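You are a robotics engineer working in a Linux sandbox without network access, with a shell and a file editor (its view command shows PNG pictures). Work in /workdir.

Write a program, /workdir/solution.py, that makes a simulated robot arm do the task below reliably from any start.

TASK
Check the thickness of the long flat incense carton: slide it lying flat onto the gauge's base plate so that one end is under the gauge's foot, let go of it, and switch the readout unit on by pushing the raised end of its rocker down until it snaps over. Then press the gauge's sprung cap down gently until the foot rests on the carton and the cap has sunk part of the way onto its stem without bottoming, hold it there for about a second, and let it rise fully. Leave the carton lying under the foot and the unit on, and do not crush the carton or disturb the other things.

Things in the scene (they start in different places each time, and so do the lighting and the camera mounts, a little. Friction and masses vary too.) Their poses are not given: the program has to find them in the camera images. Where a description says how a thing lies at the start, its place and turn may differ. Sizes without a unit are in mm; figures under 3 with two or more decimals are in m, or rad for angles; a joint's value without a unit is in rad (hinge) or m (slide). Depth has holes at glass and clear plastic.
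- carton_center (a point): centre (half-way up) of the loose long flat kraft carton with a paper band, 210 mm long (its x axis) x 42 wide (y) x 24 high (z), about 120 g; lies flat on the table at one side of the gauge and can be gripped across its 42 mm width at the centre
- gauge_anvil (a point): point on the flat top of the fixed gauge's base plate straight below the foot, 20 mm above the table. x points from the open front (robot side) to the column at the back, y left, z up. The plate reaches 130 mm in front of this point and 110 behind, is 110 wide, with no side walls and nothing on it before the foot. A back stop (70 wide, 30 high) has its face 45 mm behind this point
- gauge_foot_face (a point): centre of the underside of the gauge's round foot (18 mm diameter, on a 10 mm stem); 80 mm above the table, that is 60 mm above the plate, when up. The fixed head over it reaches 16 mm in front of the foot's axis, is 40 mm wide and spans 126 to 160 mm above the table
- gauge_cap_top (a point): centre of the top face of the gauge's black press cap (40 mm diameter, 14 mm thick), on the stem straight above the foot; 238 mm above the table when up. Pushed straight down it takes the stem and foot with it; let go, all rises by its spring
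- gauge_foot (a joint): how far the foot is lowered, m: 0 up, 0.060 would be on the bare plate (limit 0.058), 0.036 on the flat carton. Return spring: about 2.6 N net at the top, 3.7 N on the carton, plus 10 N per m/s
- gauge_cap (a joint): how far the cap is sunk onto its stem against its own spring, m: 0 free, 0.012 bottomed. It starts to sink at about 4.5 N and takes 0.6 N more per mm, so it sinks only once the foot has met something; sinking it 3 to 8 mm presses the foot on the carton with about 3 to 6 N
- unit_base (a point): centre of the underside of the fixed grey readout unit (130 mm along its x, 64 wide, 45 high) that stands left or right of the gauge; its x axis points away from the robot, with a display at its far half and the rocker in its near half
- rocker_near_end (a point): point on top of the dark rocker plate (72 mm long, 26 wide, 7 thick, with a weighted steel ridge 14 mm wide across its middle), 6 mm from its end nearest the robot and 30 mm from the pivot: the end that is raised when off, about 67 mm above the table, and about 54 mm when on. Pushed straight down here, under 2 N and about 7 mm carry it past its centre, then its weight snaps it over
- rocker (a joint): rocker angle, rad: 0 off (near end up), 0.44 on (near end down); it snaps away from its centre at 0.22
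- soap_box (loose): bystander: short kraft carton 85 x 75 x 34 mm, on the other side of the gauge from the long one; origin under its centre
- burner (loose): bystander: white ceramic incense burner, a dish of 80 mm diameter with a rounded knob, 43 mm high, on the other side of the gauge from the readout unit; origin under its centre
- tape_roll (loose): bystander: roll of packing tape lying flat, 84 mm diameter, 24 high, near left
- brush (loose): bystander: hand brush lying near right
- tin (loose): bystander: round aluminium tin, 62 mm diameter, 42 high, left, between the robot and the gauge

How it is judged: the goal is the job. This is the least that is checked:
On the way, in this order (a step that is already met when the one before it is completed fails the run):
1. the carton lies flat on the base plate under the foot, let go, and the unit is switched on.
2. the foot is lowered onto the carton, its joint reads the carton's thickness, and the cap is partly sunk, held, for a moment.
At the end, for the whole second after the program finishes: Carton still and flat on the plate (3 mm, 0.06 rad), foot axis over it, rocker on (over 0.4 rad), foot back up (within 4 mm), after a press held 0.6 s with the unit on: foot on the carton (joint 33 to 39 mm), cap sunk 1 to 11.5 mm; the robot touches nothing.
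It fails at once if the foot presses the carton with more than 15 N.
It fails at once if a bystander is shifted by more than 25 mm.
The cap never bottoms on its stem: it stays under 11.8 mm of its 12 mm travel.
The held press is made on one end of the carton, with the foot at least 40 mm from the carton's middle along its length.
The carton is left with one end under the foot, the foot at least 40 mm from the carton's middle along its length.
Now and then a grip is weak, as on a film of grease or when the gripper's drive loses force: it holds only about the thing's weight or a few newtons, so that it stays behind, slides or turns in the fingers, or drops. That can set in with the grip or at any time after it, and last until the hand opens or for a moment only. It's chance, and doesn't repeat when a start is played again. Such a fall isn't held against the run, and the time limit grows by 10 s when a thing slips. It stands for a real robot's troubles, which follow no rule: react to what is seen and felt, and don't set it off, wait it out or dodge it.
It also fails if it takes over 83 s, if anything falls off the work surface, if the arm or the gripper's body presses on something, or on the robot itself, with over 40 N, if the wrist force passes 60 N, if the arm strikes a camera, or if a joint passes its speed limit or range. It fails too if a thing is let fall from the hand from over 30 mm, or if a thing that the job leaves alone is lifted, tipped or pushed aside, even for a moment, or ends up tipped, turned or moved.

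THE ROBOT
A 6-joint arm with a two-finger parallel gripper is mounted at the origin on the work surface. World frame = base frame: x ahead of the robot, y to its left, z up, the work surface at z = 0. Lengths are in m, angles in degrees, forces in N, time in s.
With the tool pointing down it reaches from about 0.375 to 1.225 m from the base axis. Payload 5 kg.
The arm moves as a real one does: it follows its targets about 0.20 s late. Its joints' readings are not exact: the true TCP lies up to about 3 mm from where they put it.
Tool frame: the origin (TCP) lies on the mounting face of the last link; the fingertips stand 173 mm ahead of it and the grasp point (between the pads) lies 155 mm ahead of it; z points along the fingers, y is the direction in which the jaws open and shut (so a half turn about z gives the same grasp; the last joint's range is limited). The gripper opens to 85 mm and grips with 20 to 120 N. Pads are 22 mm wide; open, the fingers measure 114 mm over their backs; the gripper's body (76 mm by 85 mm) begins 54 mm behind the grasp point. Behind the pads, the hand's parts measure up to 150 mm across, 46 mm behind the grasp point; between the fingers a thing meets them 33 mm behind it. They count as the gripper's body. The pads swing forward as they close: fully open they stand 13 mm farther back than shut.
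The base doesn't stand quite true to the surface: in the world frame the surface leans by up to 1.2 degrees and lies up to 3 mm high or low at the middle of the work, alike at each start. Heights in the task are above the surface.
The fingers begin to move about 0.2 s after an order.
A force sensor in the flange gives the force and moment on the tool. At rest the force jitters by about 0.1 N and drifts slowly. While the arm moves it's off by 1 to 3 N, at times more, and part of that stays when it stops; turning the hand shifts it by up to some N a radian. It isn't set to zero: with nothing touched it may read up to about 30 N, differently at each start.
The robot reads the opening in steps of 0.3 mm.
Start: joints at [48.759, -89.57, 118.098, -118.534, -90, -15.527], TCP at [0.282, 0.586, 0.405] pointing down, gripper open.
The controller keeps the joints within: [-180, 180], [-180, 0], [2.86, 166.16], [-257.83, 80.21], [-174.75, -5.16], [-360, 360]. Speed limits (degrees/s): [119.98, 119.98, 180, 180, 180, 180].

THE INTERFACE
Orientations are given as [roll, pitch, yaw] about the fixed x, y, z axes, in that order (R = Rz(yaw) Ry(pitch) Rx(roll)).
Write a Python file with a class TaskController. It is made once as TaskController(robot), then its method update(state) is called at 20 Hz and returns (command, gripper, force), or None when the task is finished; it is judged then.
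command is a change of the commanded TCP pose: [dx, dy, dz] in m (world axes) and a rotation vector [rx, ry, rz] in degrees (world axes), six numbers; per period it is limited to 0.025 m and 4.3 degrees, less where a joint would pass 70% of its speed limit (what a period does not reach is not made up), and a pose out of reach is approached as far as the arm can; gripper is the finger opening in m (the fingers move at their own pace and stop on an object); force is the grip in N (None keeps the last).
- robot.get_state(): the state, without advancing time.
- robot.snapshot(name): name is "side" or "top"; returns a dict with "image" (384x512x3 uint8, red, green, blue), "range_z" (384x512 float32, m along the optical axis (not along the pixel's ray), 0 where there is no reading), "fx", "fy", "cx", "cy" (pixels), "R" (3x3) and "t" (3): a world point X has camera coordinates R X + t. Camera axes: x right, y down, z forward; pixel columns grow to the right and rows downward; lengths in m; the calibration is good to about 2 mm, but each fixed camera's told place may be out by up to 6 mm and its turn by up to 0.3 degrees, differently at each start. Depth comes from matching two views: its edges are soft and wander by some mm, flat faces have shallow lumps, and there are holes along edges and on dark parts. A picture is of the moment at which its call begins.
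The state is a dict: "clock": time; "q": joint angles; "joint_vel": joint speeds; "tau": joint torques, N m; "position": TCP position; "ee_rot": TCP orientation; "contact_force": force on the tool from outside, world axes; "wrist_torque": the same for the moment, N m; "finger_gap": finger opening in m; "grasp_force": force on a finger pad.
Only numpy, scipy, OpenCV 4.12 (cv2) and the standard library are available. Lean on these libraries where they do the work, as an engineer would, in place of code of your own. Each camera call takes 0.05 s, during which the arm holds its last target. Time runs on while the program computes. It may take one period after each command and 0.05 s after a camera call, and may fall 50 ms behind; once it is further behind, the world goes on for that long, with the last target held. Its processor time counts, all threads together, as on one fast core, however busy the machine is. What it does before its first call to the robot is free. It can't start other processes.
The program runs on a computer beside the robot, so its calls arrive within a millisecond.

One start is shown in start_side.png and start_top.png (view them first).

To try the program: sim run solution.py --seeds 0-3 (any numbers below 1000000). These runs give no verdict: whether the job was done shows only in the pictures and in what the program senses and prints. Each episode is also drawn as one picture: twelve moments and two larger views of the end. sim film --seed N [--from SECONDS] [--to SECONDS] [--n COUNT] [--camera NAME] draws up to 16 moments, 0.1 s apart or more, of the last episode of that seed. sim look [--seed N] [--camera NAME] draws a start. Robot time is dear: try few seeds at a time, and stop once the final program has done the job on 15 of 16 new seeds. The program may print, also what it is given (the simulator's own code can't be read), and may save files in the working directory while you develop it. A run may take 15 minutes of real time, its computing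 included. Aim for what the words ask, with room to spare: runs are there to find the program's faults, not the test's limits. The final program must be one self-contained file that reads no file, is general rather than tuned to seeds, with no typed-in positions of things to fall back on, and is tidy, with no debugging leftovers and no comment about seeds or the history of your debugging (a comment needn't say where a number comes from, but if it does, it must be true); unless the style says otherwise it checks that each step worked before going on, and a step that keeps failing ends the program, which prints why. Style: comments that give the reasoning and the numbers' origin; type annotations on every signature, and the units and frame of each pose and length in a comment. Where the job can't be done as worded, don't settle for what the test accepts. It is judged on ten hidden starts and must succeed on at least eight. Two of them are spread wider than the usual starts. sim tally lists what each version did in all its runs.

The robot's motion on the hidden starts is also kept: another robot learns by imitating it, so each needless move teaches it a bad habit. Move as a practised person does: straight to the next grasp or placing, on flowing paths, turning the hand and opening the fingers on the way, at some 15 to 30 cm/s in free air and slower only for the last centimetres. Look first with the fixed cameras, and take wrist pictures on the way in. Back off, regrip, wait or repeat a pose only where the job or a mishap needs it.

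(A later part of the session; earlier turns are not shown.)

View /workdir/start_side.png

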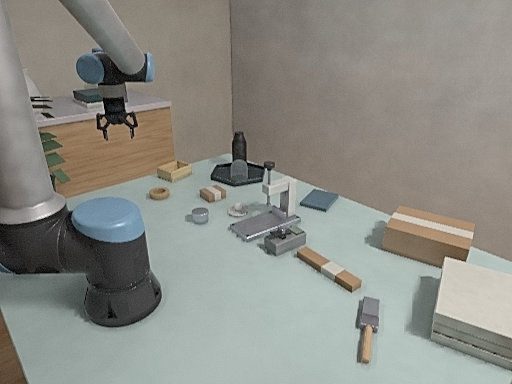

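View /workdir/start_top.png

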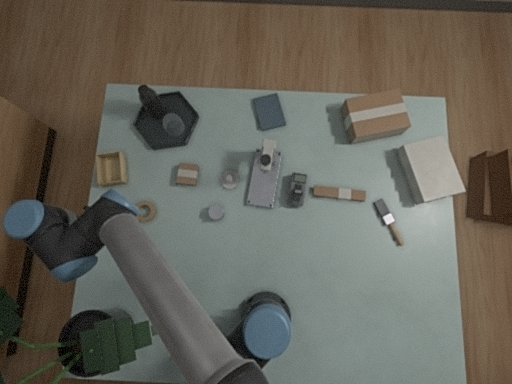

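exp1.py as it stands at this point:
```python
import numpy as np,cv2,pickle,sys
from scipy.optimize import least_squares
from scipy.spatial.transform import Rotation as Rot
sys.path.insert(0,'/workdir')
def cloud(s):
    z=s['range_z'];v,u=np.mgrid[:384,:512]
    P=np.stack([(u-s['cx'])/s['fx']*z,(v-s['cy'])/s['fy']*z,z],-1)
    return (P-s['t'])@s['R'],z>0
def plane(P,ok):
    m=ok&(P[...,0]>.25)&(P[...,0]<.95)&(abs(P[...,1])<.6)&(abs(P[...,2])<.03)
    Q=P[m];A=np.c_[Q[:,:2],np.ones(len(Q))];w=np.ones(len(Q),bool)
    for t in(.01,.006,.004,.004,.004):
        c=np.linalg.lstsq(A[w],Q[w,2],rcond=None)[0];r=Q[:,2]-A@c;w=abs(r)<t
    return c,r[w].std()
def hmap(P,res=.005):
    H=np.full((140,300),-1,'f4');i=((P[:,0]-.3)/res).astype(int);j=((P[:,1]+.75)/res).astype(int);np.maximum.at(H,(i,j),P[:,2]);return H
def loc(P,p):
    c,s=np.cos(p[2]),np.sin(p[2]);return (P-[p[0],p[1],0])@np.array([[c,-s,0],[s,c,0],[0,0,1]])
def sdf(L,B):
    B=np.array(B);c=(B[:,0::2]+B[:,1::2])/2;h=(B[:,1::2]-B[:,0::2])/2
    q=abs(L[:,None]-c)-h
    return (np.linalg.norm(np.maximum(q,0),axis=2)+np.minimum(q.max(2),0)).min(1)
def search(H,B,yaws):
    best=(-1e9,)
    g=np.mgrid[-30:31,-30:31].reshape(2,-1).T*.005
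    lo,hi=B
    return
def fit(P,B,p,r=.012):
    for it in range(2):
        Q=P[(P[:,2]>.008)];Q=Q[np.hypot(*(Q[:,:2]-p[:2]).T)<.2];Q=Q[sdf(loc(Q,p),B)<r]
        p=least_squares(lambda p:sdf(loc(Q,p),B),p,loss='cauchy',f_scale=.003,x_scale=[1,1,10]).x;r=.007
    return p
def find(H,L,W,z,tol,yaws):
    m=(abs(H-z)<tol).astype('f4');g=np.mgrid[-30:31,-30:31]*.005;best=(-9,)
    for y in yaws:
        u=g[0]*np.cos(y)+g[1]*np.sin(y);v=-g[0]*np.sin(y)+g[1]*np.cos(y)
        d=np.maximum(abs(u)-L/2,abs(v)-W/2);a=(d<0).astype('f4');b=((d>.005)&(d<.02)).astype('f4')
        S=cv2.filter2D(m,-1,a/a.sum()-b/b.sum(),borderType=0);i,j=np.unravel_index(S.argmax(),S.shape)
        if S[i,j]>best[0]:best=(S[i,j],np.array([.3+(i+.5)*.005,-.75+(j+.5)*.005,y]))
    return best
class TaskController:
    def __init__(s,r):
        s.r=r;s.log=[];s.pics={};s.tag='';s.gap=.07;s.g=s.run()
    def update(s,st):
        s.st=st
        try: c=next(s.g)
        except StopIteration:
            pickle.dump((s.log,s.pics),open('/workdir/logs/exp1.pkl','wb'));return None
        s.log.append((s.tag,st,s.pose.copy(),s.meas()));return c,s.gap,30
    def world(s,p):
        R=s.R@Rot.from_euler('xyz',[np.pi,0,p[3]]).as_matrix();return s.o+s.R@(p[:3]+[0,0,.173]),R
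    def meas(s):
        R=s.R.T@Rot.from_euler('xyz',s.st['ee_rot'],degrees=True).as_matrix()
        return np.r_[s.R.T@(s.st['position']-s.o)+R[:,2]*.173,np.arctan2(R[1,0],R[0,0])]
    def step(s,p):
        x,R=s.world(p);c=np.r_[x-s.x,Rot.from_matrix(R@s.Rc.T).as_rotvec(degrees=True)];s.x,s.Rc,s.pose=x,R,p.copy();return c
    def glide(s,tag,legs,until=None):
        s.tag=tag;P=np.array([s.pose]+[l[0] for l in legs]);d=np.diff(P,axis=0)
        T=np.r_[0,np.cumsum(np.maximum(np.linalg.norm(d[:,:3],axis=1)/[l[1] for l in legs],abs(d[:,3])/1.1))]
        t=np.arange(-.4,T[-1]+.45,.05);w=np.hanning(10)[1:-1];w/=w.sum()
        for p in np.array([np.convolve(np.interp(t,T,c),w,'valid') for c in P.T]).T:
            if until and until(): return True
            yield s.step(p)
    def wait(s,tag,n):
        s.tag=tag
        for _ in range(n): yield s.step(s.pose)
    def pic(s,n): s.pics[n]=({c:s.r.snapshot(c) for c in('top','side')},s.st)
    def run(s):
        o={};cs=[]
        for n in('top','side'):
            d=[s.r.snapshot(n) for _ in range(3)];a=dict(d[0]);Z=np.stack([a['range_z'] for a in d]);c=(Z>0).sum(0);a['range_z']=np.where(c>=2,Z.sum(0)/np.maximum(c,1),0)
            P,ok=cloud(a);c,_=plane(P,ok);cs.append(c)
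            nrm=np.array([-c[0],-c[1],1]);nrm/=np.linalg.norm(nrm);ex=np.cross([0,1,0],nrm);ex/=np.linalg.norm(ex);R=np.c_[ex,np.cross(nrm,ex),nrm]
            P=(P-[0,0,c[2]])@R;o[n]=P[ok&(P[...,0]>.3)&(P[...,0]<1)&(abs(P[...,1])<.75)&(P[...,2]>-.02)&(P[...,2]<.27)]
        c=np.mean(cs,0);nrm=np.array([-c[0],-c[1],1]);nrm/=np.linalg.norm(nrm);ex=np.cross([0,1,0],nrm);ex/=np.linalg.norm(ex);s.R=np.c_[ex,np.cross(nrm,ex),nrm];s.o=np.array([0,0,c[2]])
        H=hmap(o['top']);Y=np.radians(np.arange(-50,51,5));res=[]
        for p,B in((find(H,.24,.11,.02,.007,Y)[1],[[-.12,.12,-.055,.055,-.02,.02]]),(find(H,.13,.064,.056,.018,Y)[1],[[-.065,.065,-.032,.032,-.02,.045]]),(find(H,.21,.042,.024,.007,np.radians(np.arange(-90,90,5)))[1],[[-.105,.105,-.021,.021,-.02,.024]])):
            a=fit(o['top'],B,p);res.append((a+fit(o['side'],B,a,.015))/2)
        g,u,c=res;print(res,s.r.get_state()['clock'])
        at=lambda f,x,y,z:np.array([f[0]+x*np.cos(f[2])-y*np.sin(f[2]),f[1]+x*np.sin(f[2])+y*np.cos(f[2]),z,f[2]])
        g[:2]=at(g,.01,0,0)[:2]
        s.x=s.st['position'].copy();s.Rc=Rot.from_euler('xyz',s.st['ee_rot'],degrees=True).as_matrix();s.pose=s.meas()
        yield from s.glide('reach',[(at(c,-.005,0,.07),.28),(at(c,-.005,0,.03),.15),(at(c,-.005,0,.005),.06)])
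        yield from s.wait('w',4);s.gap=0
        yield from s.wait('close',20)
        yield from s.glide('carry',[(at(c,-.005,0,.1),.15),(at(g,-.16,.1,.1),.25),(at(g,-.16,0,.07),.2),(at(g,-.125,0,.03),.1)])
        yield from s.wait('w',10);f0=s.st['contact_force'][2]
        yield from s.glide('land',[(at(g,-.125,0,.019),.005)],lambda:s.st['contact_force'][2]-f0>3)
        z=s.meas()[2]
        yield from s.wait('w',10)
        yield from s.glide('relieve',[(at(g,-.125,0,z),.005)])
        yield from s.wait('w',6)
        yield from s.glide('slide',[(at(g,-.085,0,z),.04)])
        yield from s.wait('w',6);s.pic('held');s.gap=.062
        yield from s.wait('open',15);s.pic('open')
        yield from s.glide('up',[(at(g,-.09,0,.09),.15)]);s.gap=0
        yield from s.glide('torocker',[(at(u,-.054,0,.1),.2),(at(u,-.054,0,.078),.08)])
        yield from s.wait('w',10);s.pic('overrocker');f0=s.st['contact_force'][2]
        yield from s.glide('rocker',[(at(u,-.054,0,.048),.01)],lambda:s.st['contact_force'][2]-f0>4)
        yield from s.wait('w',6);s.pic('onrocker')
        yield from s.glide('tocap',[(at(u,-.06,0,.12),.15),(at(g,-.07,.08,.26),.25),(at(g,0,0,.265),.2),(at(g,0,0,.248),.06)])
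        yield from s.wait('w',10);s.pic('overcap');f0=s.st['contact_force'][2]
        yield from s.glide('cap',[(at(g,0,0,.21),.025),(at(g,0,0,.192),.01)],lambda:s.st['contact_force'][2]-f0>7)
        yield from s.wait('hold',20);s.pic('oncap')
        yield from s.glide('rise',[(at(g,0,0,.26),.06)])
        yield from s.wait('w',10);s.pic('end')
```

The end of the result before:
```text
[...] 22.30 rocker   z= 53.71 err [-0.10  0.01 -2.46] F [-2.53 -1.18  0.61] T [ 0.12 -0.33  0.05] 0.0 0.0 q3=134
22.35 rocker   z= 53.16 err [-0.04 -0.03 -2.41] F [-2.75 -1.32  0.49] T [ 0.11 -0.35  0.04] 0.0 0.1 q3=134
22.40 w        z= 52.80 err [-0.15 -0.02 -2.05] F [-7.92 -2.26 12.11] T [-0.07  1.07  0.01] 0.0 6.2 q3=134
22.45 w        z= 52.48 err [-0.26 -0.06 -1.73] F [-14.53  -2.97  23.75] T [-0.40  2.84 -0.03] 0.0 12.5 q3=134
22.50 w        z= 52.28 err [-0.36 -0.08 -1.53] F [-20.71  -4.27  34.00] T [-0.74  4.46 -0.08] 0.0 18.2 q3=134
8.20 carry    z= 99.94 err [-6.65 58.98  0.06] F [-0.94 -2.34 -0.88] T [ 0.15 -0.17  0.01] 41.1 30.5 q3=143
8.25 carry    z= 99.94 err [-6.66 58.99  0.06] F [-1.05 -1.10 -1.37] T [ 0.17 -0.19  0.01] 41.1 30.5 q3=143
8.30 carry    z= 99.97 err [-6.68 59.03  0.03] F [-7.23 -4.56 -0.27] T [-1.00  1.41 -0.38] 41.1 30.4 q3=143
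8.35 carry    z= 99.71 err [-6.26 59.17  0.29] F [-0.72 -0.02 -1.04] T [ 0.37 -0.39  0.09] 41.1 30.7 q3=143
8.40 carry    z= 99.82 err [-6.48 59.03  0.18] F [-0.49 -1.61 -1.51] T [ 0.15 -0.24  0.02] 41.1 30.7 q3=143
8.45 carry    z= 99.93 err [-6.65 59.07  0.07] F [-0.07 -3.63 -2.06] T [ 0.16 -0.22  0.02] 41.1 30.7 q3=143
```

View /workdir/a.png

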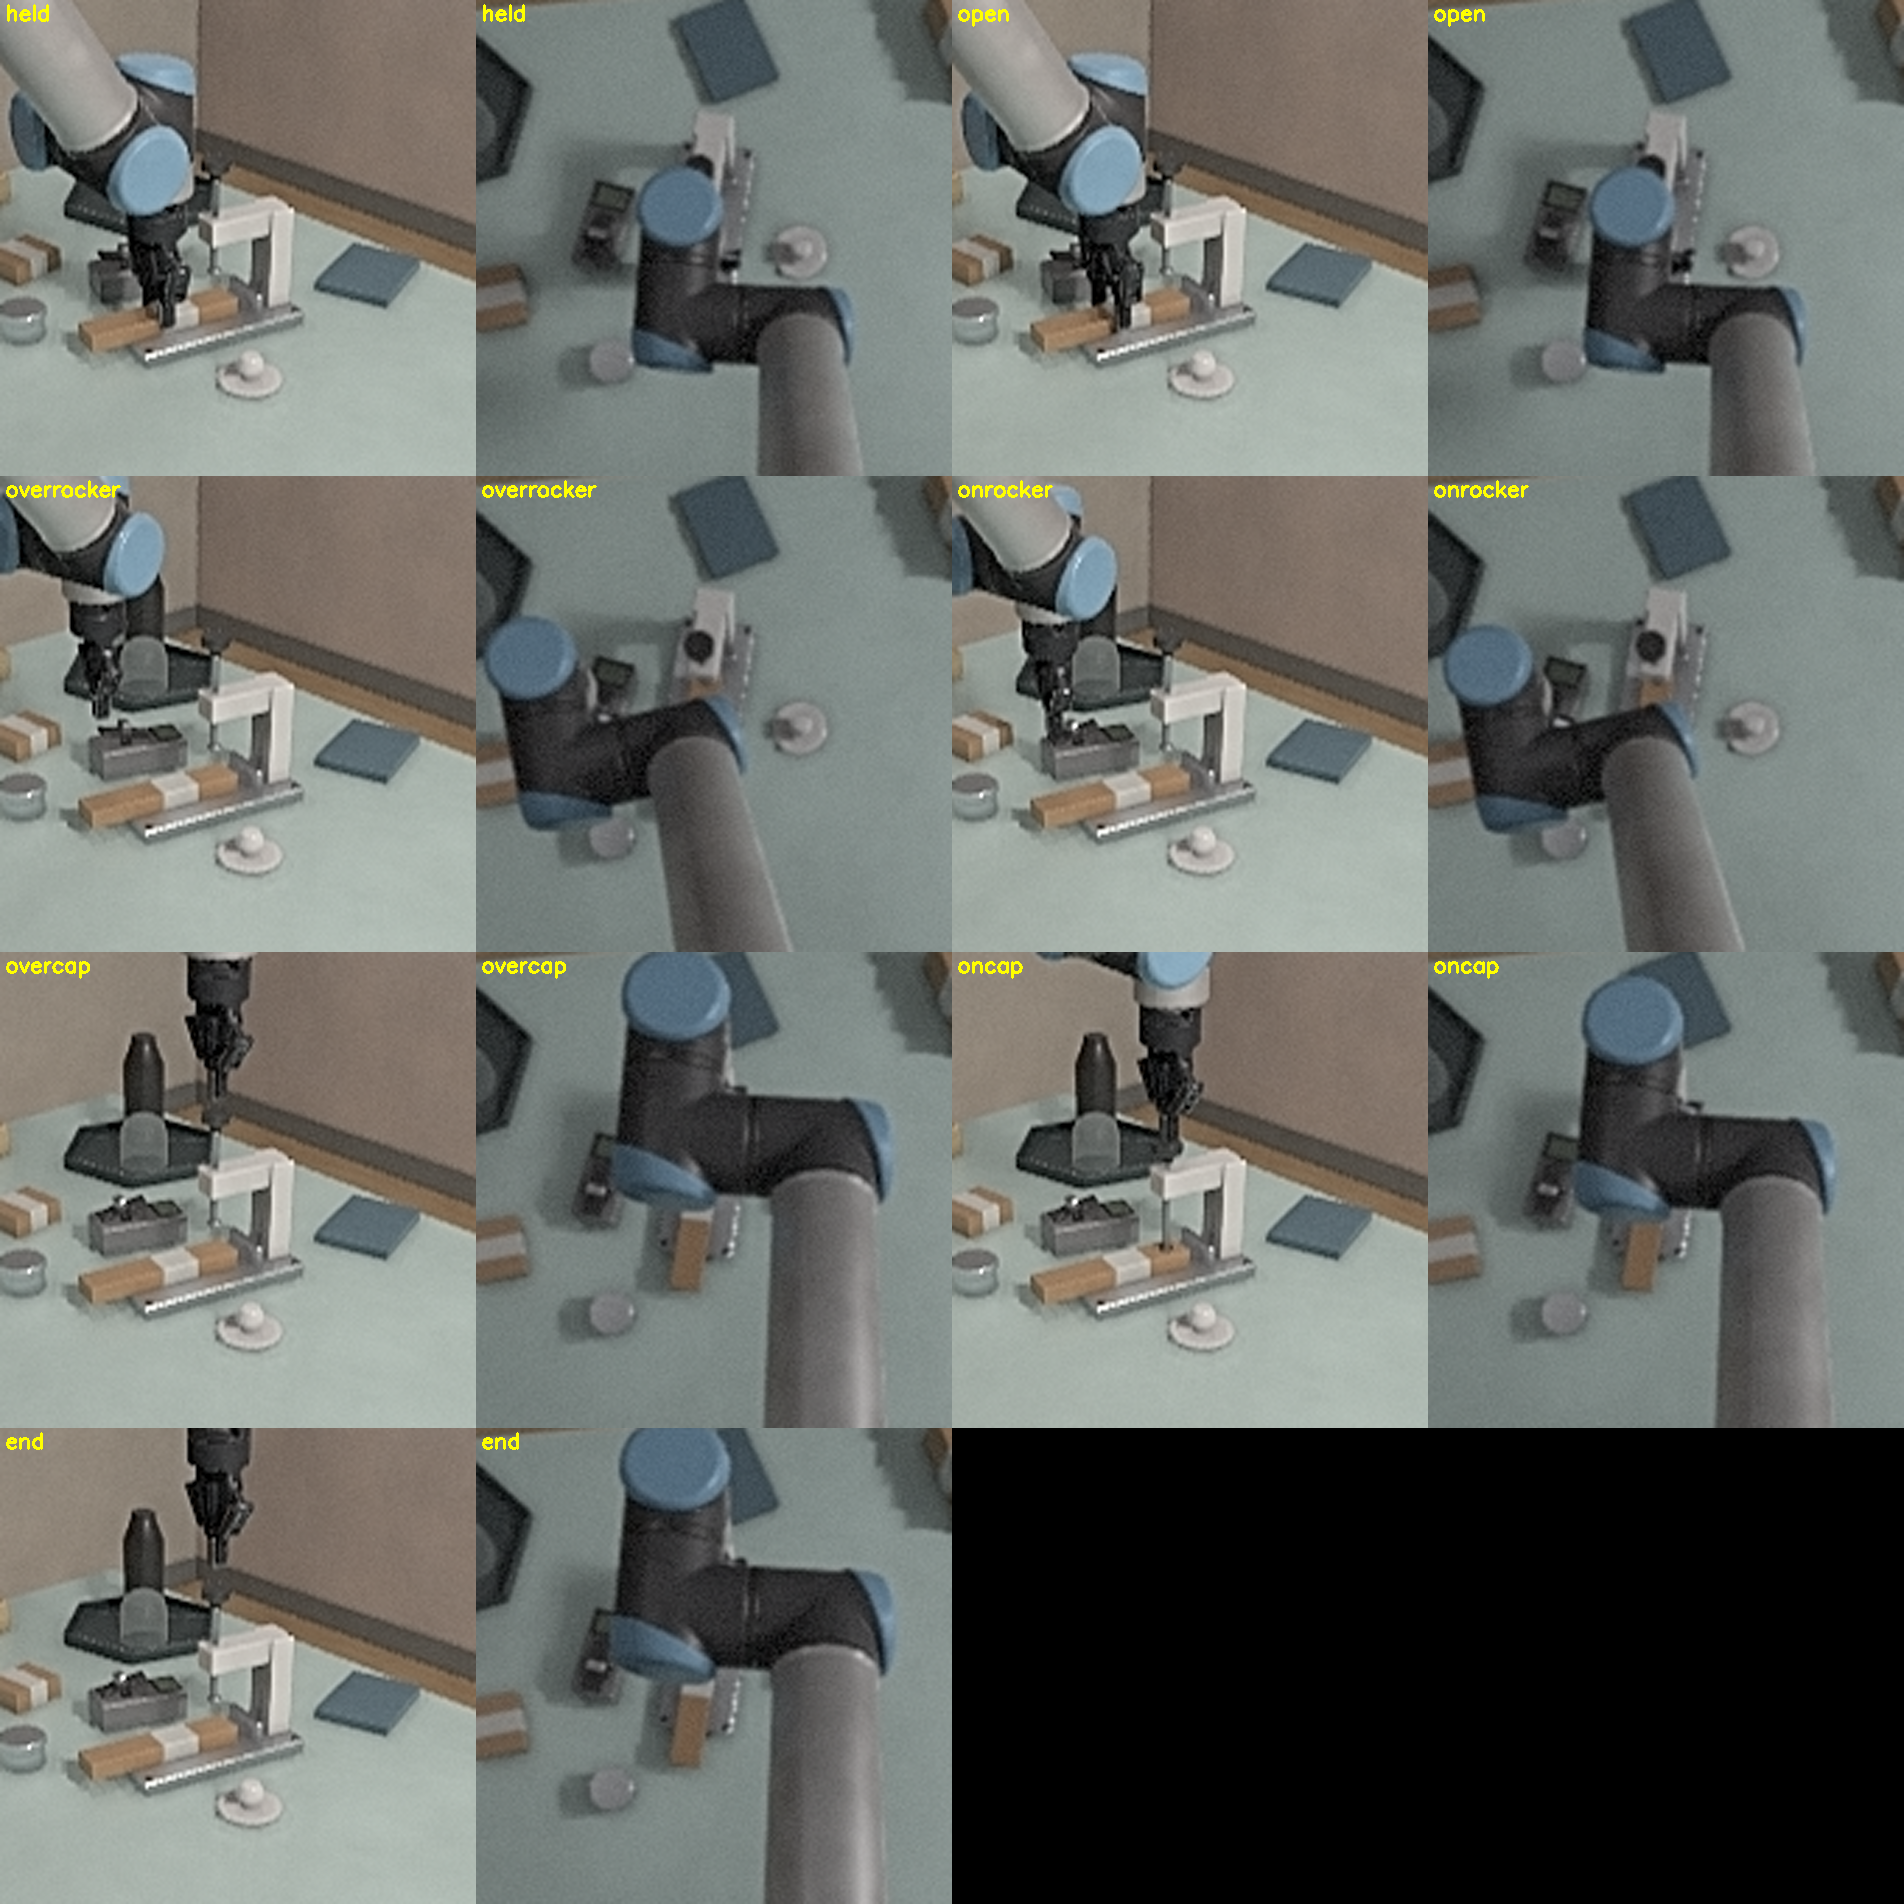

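```bash
cd /workdir; python3 - <<'E'
import pickle,scipy;print(scipy.__version__)
log,_=pickle.load(open('logs/exp1.pkl','rb'))
for tag,st,p,m in log:
    if 21.0<st['clock']<22.4 or 26.7<st['clock']<27 : print(round(st['clock'],2),round(m[2]*1e3,2),st['grasp_force'])
print(sorted(set(st['grasp_force'] for t,st,p,m in log if t in('reach','torocker','up'))))
E
python3 - <<'E'
s=open('/workdir/exp1.py').read()
i=s.index("        o={};cs=[]")
s=s[:i]+'''        import scipy;print(scipy.__version__)
        s.R=np.eye(3);s.o=np.zeros(3)
        s.x=s.st['position'].copy();s.Rc=Rot.from_euler('xyz',s.st['ee_rot'],degrees=True).as_matrix();s.pose=s.meas()
        yield from s.glide('a',[(np.array([.38,.05,.22,0]),.28),(np.array([.34,-.05,.08,0]),.2),(np.array([.33,-.05,.04,0]),.1),(np.array([.25,-.05,.04,0]),.06)],lambda:np.linalg.norm(s.st['contact_force']-s.log[0][1]['contact_force'])>12 if s.log else False)
        yield from s.wait('w',8)
'''
open('/workdir/exp2.py','w').write(s.replace('exp1.pkl','exp2.pkl'))
E
sim run exp2.py --seeds 2; python3 - <<'E'
import pickle,numpy as np
np.set_printoptions(precision=1,suppress=True,linewidth=200)
log,_=pickle.load(open('/workdir/logs/exp2.pkl','rb'))
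for tag,st,p,m in log[40::4]: print(round(st['clock'],2),p[:3]*1e3,m[:3]*1e3,st['q'],st['contact_force'])
E
```

```text
1.16.1
21.05 66.14 0.0
21.1 65.69 0.0
21.15 65.15 0.0
21.2 64.68 0.13764991279458627
21.25 64.14 0.1394299286766909
21.3 63.61 0.12928750256833155
21.35 63.16 0.11582238810660783
21.4 62.66 0.10248222151858499
21.45 62.14 0.09005907355458476
21.5 61.67 0.07844573350666906
21.55 61.13 0.06745315835360088
21.6 60.65 0.05713729088711261
21.65 60.16 0.047562766794726485
21.7 59.6 0.03815105400235552
21.75 59.16 0.029944472335620143
21.8 58.66 0.021385315340012312
21.85 58.17 0.013804273548885249
21.9 57.66 0.0064114976150619896
21.95 57.14 0.0
22.0 56.65 0.0
22.05 56.16 0.0
22.1 55.63 0.0
22.15 55.15 0.0
22.2 54.68 0.0
22.25 54.19 0.0
22.3 53.71 0.0
22.35 53.16 0.07390861166641116
26.75 237.09 0.0
26.8 235.84 0.0
26.85 234.56 0.0
26.9 233.46 1.4506928500486538
26.95 232.2 1.4715710209566168
[0.0]
seed 2: ran (6.8 s)
  peaks (forces smoothed over 0.04 s; joint_speed as a share of its limit): {'wrist_N': 1.34, 'joint_speed': 0.37}
  printed:
    1.16.1
seed 2 drawn, picture: /workdir/pics/film_14_2.png
1 run
2.0 [371.4  96.9 221. ] [360.6 162.1 222.6] [  -1.9 -119.1  140.1 -111.   -90.   -15.4] [ -3.7  -3.7 -17.1]
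2.2 [376.7  49.9 212.2] [370.6 107.4 221.2] [ -10.6 -120.5  140.8 -110.4  -90.   -17.6] [ -2.7  -4.1 -17.4]
2.4 [369.6  24.  183.6] [376.1  59.7 213. ] [ -18.2 -120.9  141.9 -111.   -90.   -20. ] [ -3.   -5.5 -15.2]
2.6 [360.5   1.3 151.9] [371.3  29.1 188.5] [ -23.4 -120.8  144.5 -113.7  -90.   -23.6] [ -2.   -5.7 -15.5]
2.8 [351.5 -21.3 120.2] [362.7   5.4 157.6] [ -27.8 -120.2  147.7 -117.5  -90.   -27.8] [ -3.2  -5.5 -17.7]
3.0 [342.7 -42.4  89.3] [353.8 -17.5 126. ] [ -32.2 -118.9  150.8 -122.   -90.   -32.2] [ -2.1  -5.9 -15.5]
3.2 [336.5 -49.9  65.8] [345.  -38.3  95.2] [ -36.4 -116.7  153.7 -127.   -90.   -36.4] [ -3.1  -6.3 -16.1]
3.4 [331.2 -50.   47.3] [338.  -48.2  70.4] [ -38.8 -114.4  156.  -131.7  -90.   -38.7] [ -2.2  -5.8 -16.3]
3.6 [321.9 -50.   40.1] [332.3 -49.9  51.3] [ -39.7 -112.3  157.8 -135.5  -90.   -39.7] [ -2.2  -5.8 -15.8]
3.8 [309.9 -50.   40. ] [323.4 -50.   41.9] [ -40.9 -112.4  159.2 -136.8  -90.   -40.9] [ -2.   -5.1 -15.5]
4.0 [297.9 -50.   40. ] [312.1 -50.1  40.4] [ -42.5 -114.6  160.3 -135.7  -90.   -42.5] [ -1.5  -4.9 -16.5]
4.2 [285.9 -50.   40. ] [300.2 -50.1  40.2] [ -44.4 -117.4  161.2 -133.8  -90.   -44.3] [ -2.8  -5.3 -16. ]
4.4 [273.9 -50.   40. ] [288.2 -50.1  40.2] [ -46.4 -120.6  162.2 -131.6  -90.   -46.4] [ -1.9  -5.4 -16.5]
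4.6 [261.9 -50.   40. ] [276.2 -50.1  40.2] [ -48.6 -124.2  163.1 -128.9  -90.   -48.6] [ -1.8  -5.6 -16.1]
4.8 [252. -50.  40.] [264.2 -50.1  40.2] [ -51.1 -128.1  163.9 -125.7  -90.   -51.1] [ -1.6  -5.2 -16.8]
5.0 [250. -50.  40.] [254.3 -50.1  40.2] [ -53.3 -131.8  164.5 -122.7  -90.   -53.3] [ -2.7  -5.3 -17.7]
5.2 [250. -50.  40.] [250.7 -50.   40.1] [ -54.2 -133.2  164.7 -121.5  -90.   -54.2] [ -2.2  -5.3 -16.9]
5.4 [250. -50.  40.] [250.1 -50.   40. ] [ -54.3 -133.4  164.7 -121.3  -90.   -54.3] [ -2.4  -5.6 -16.3]
```

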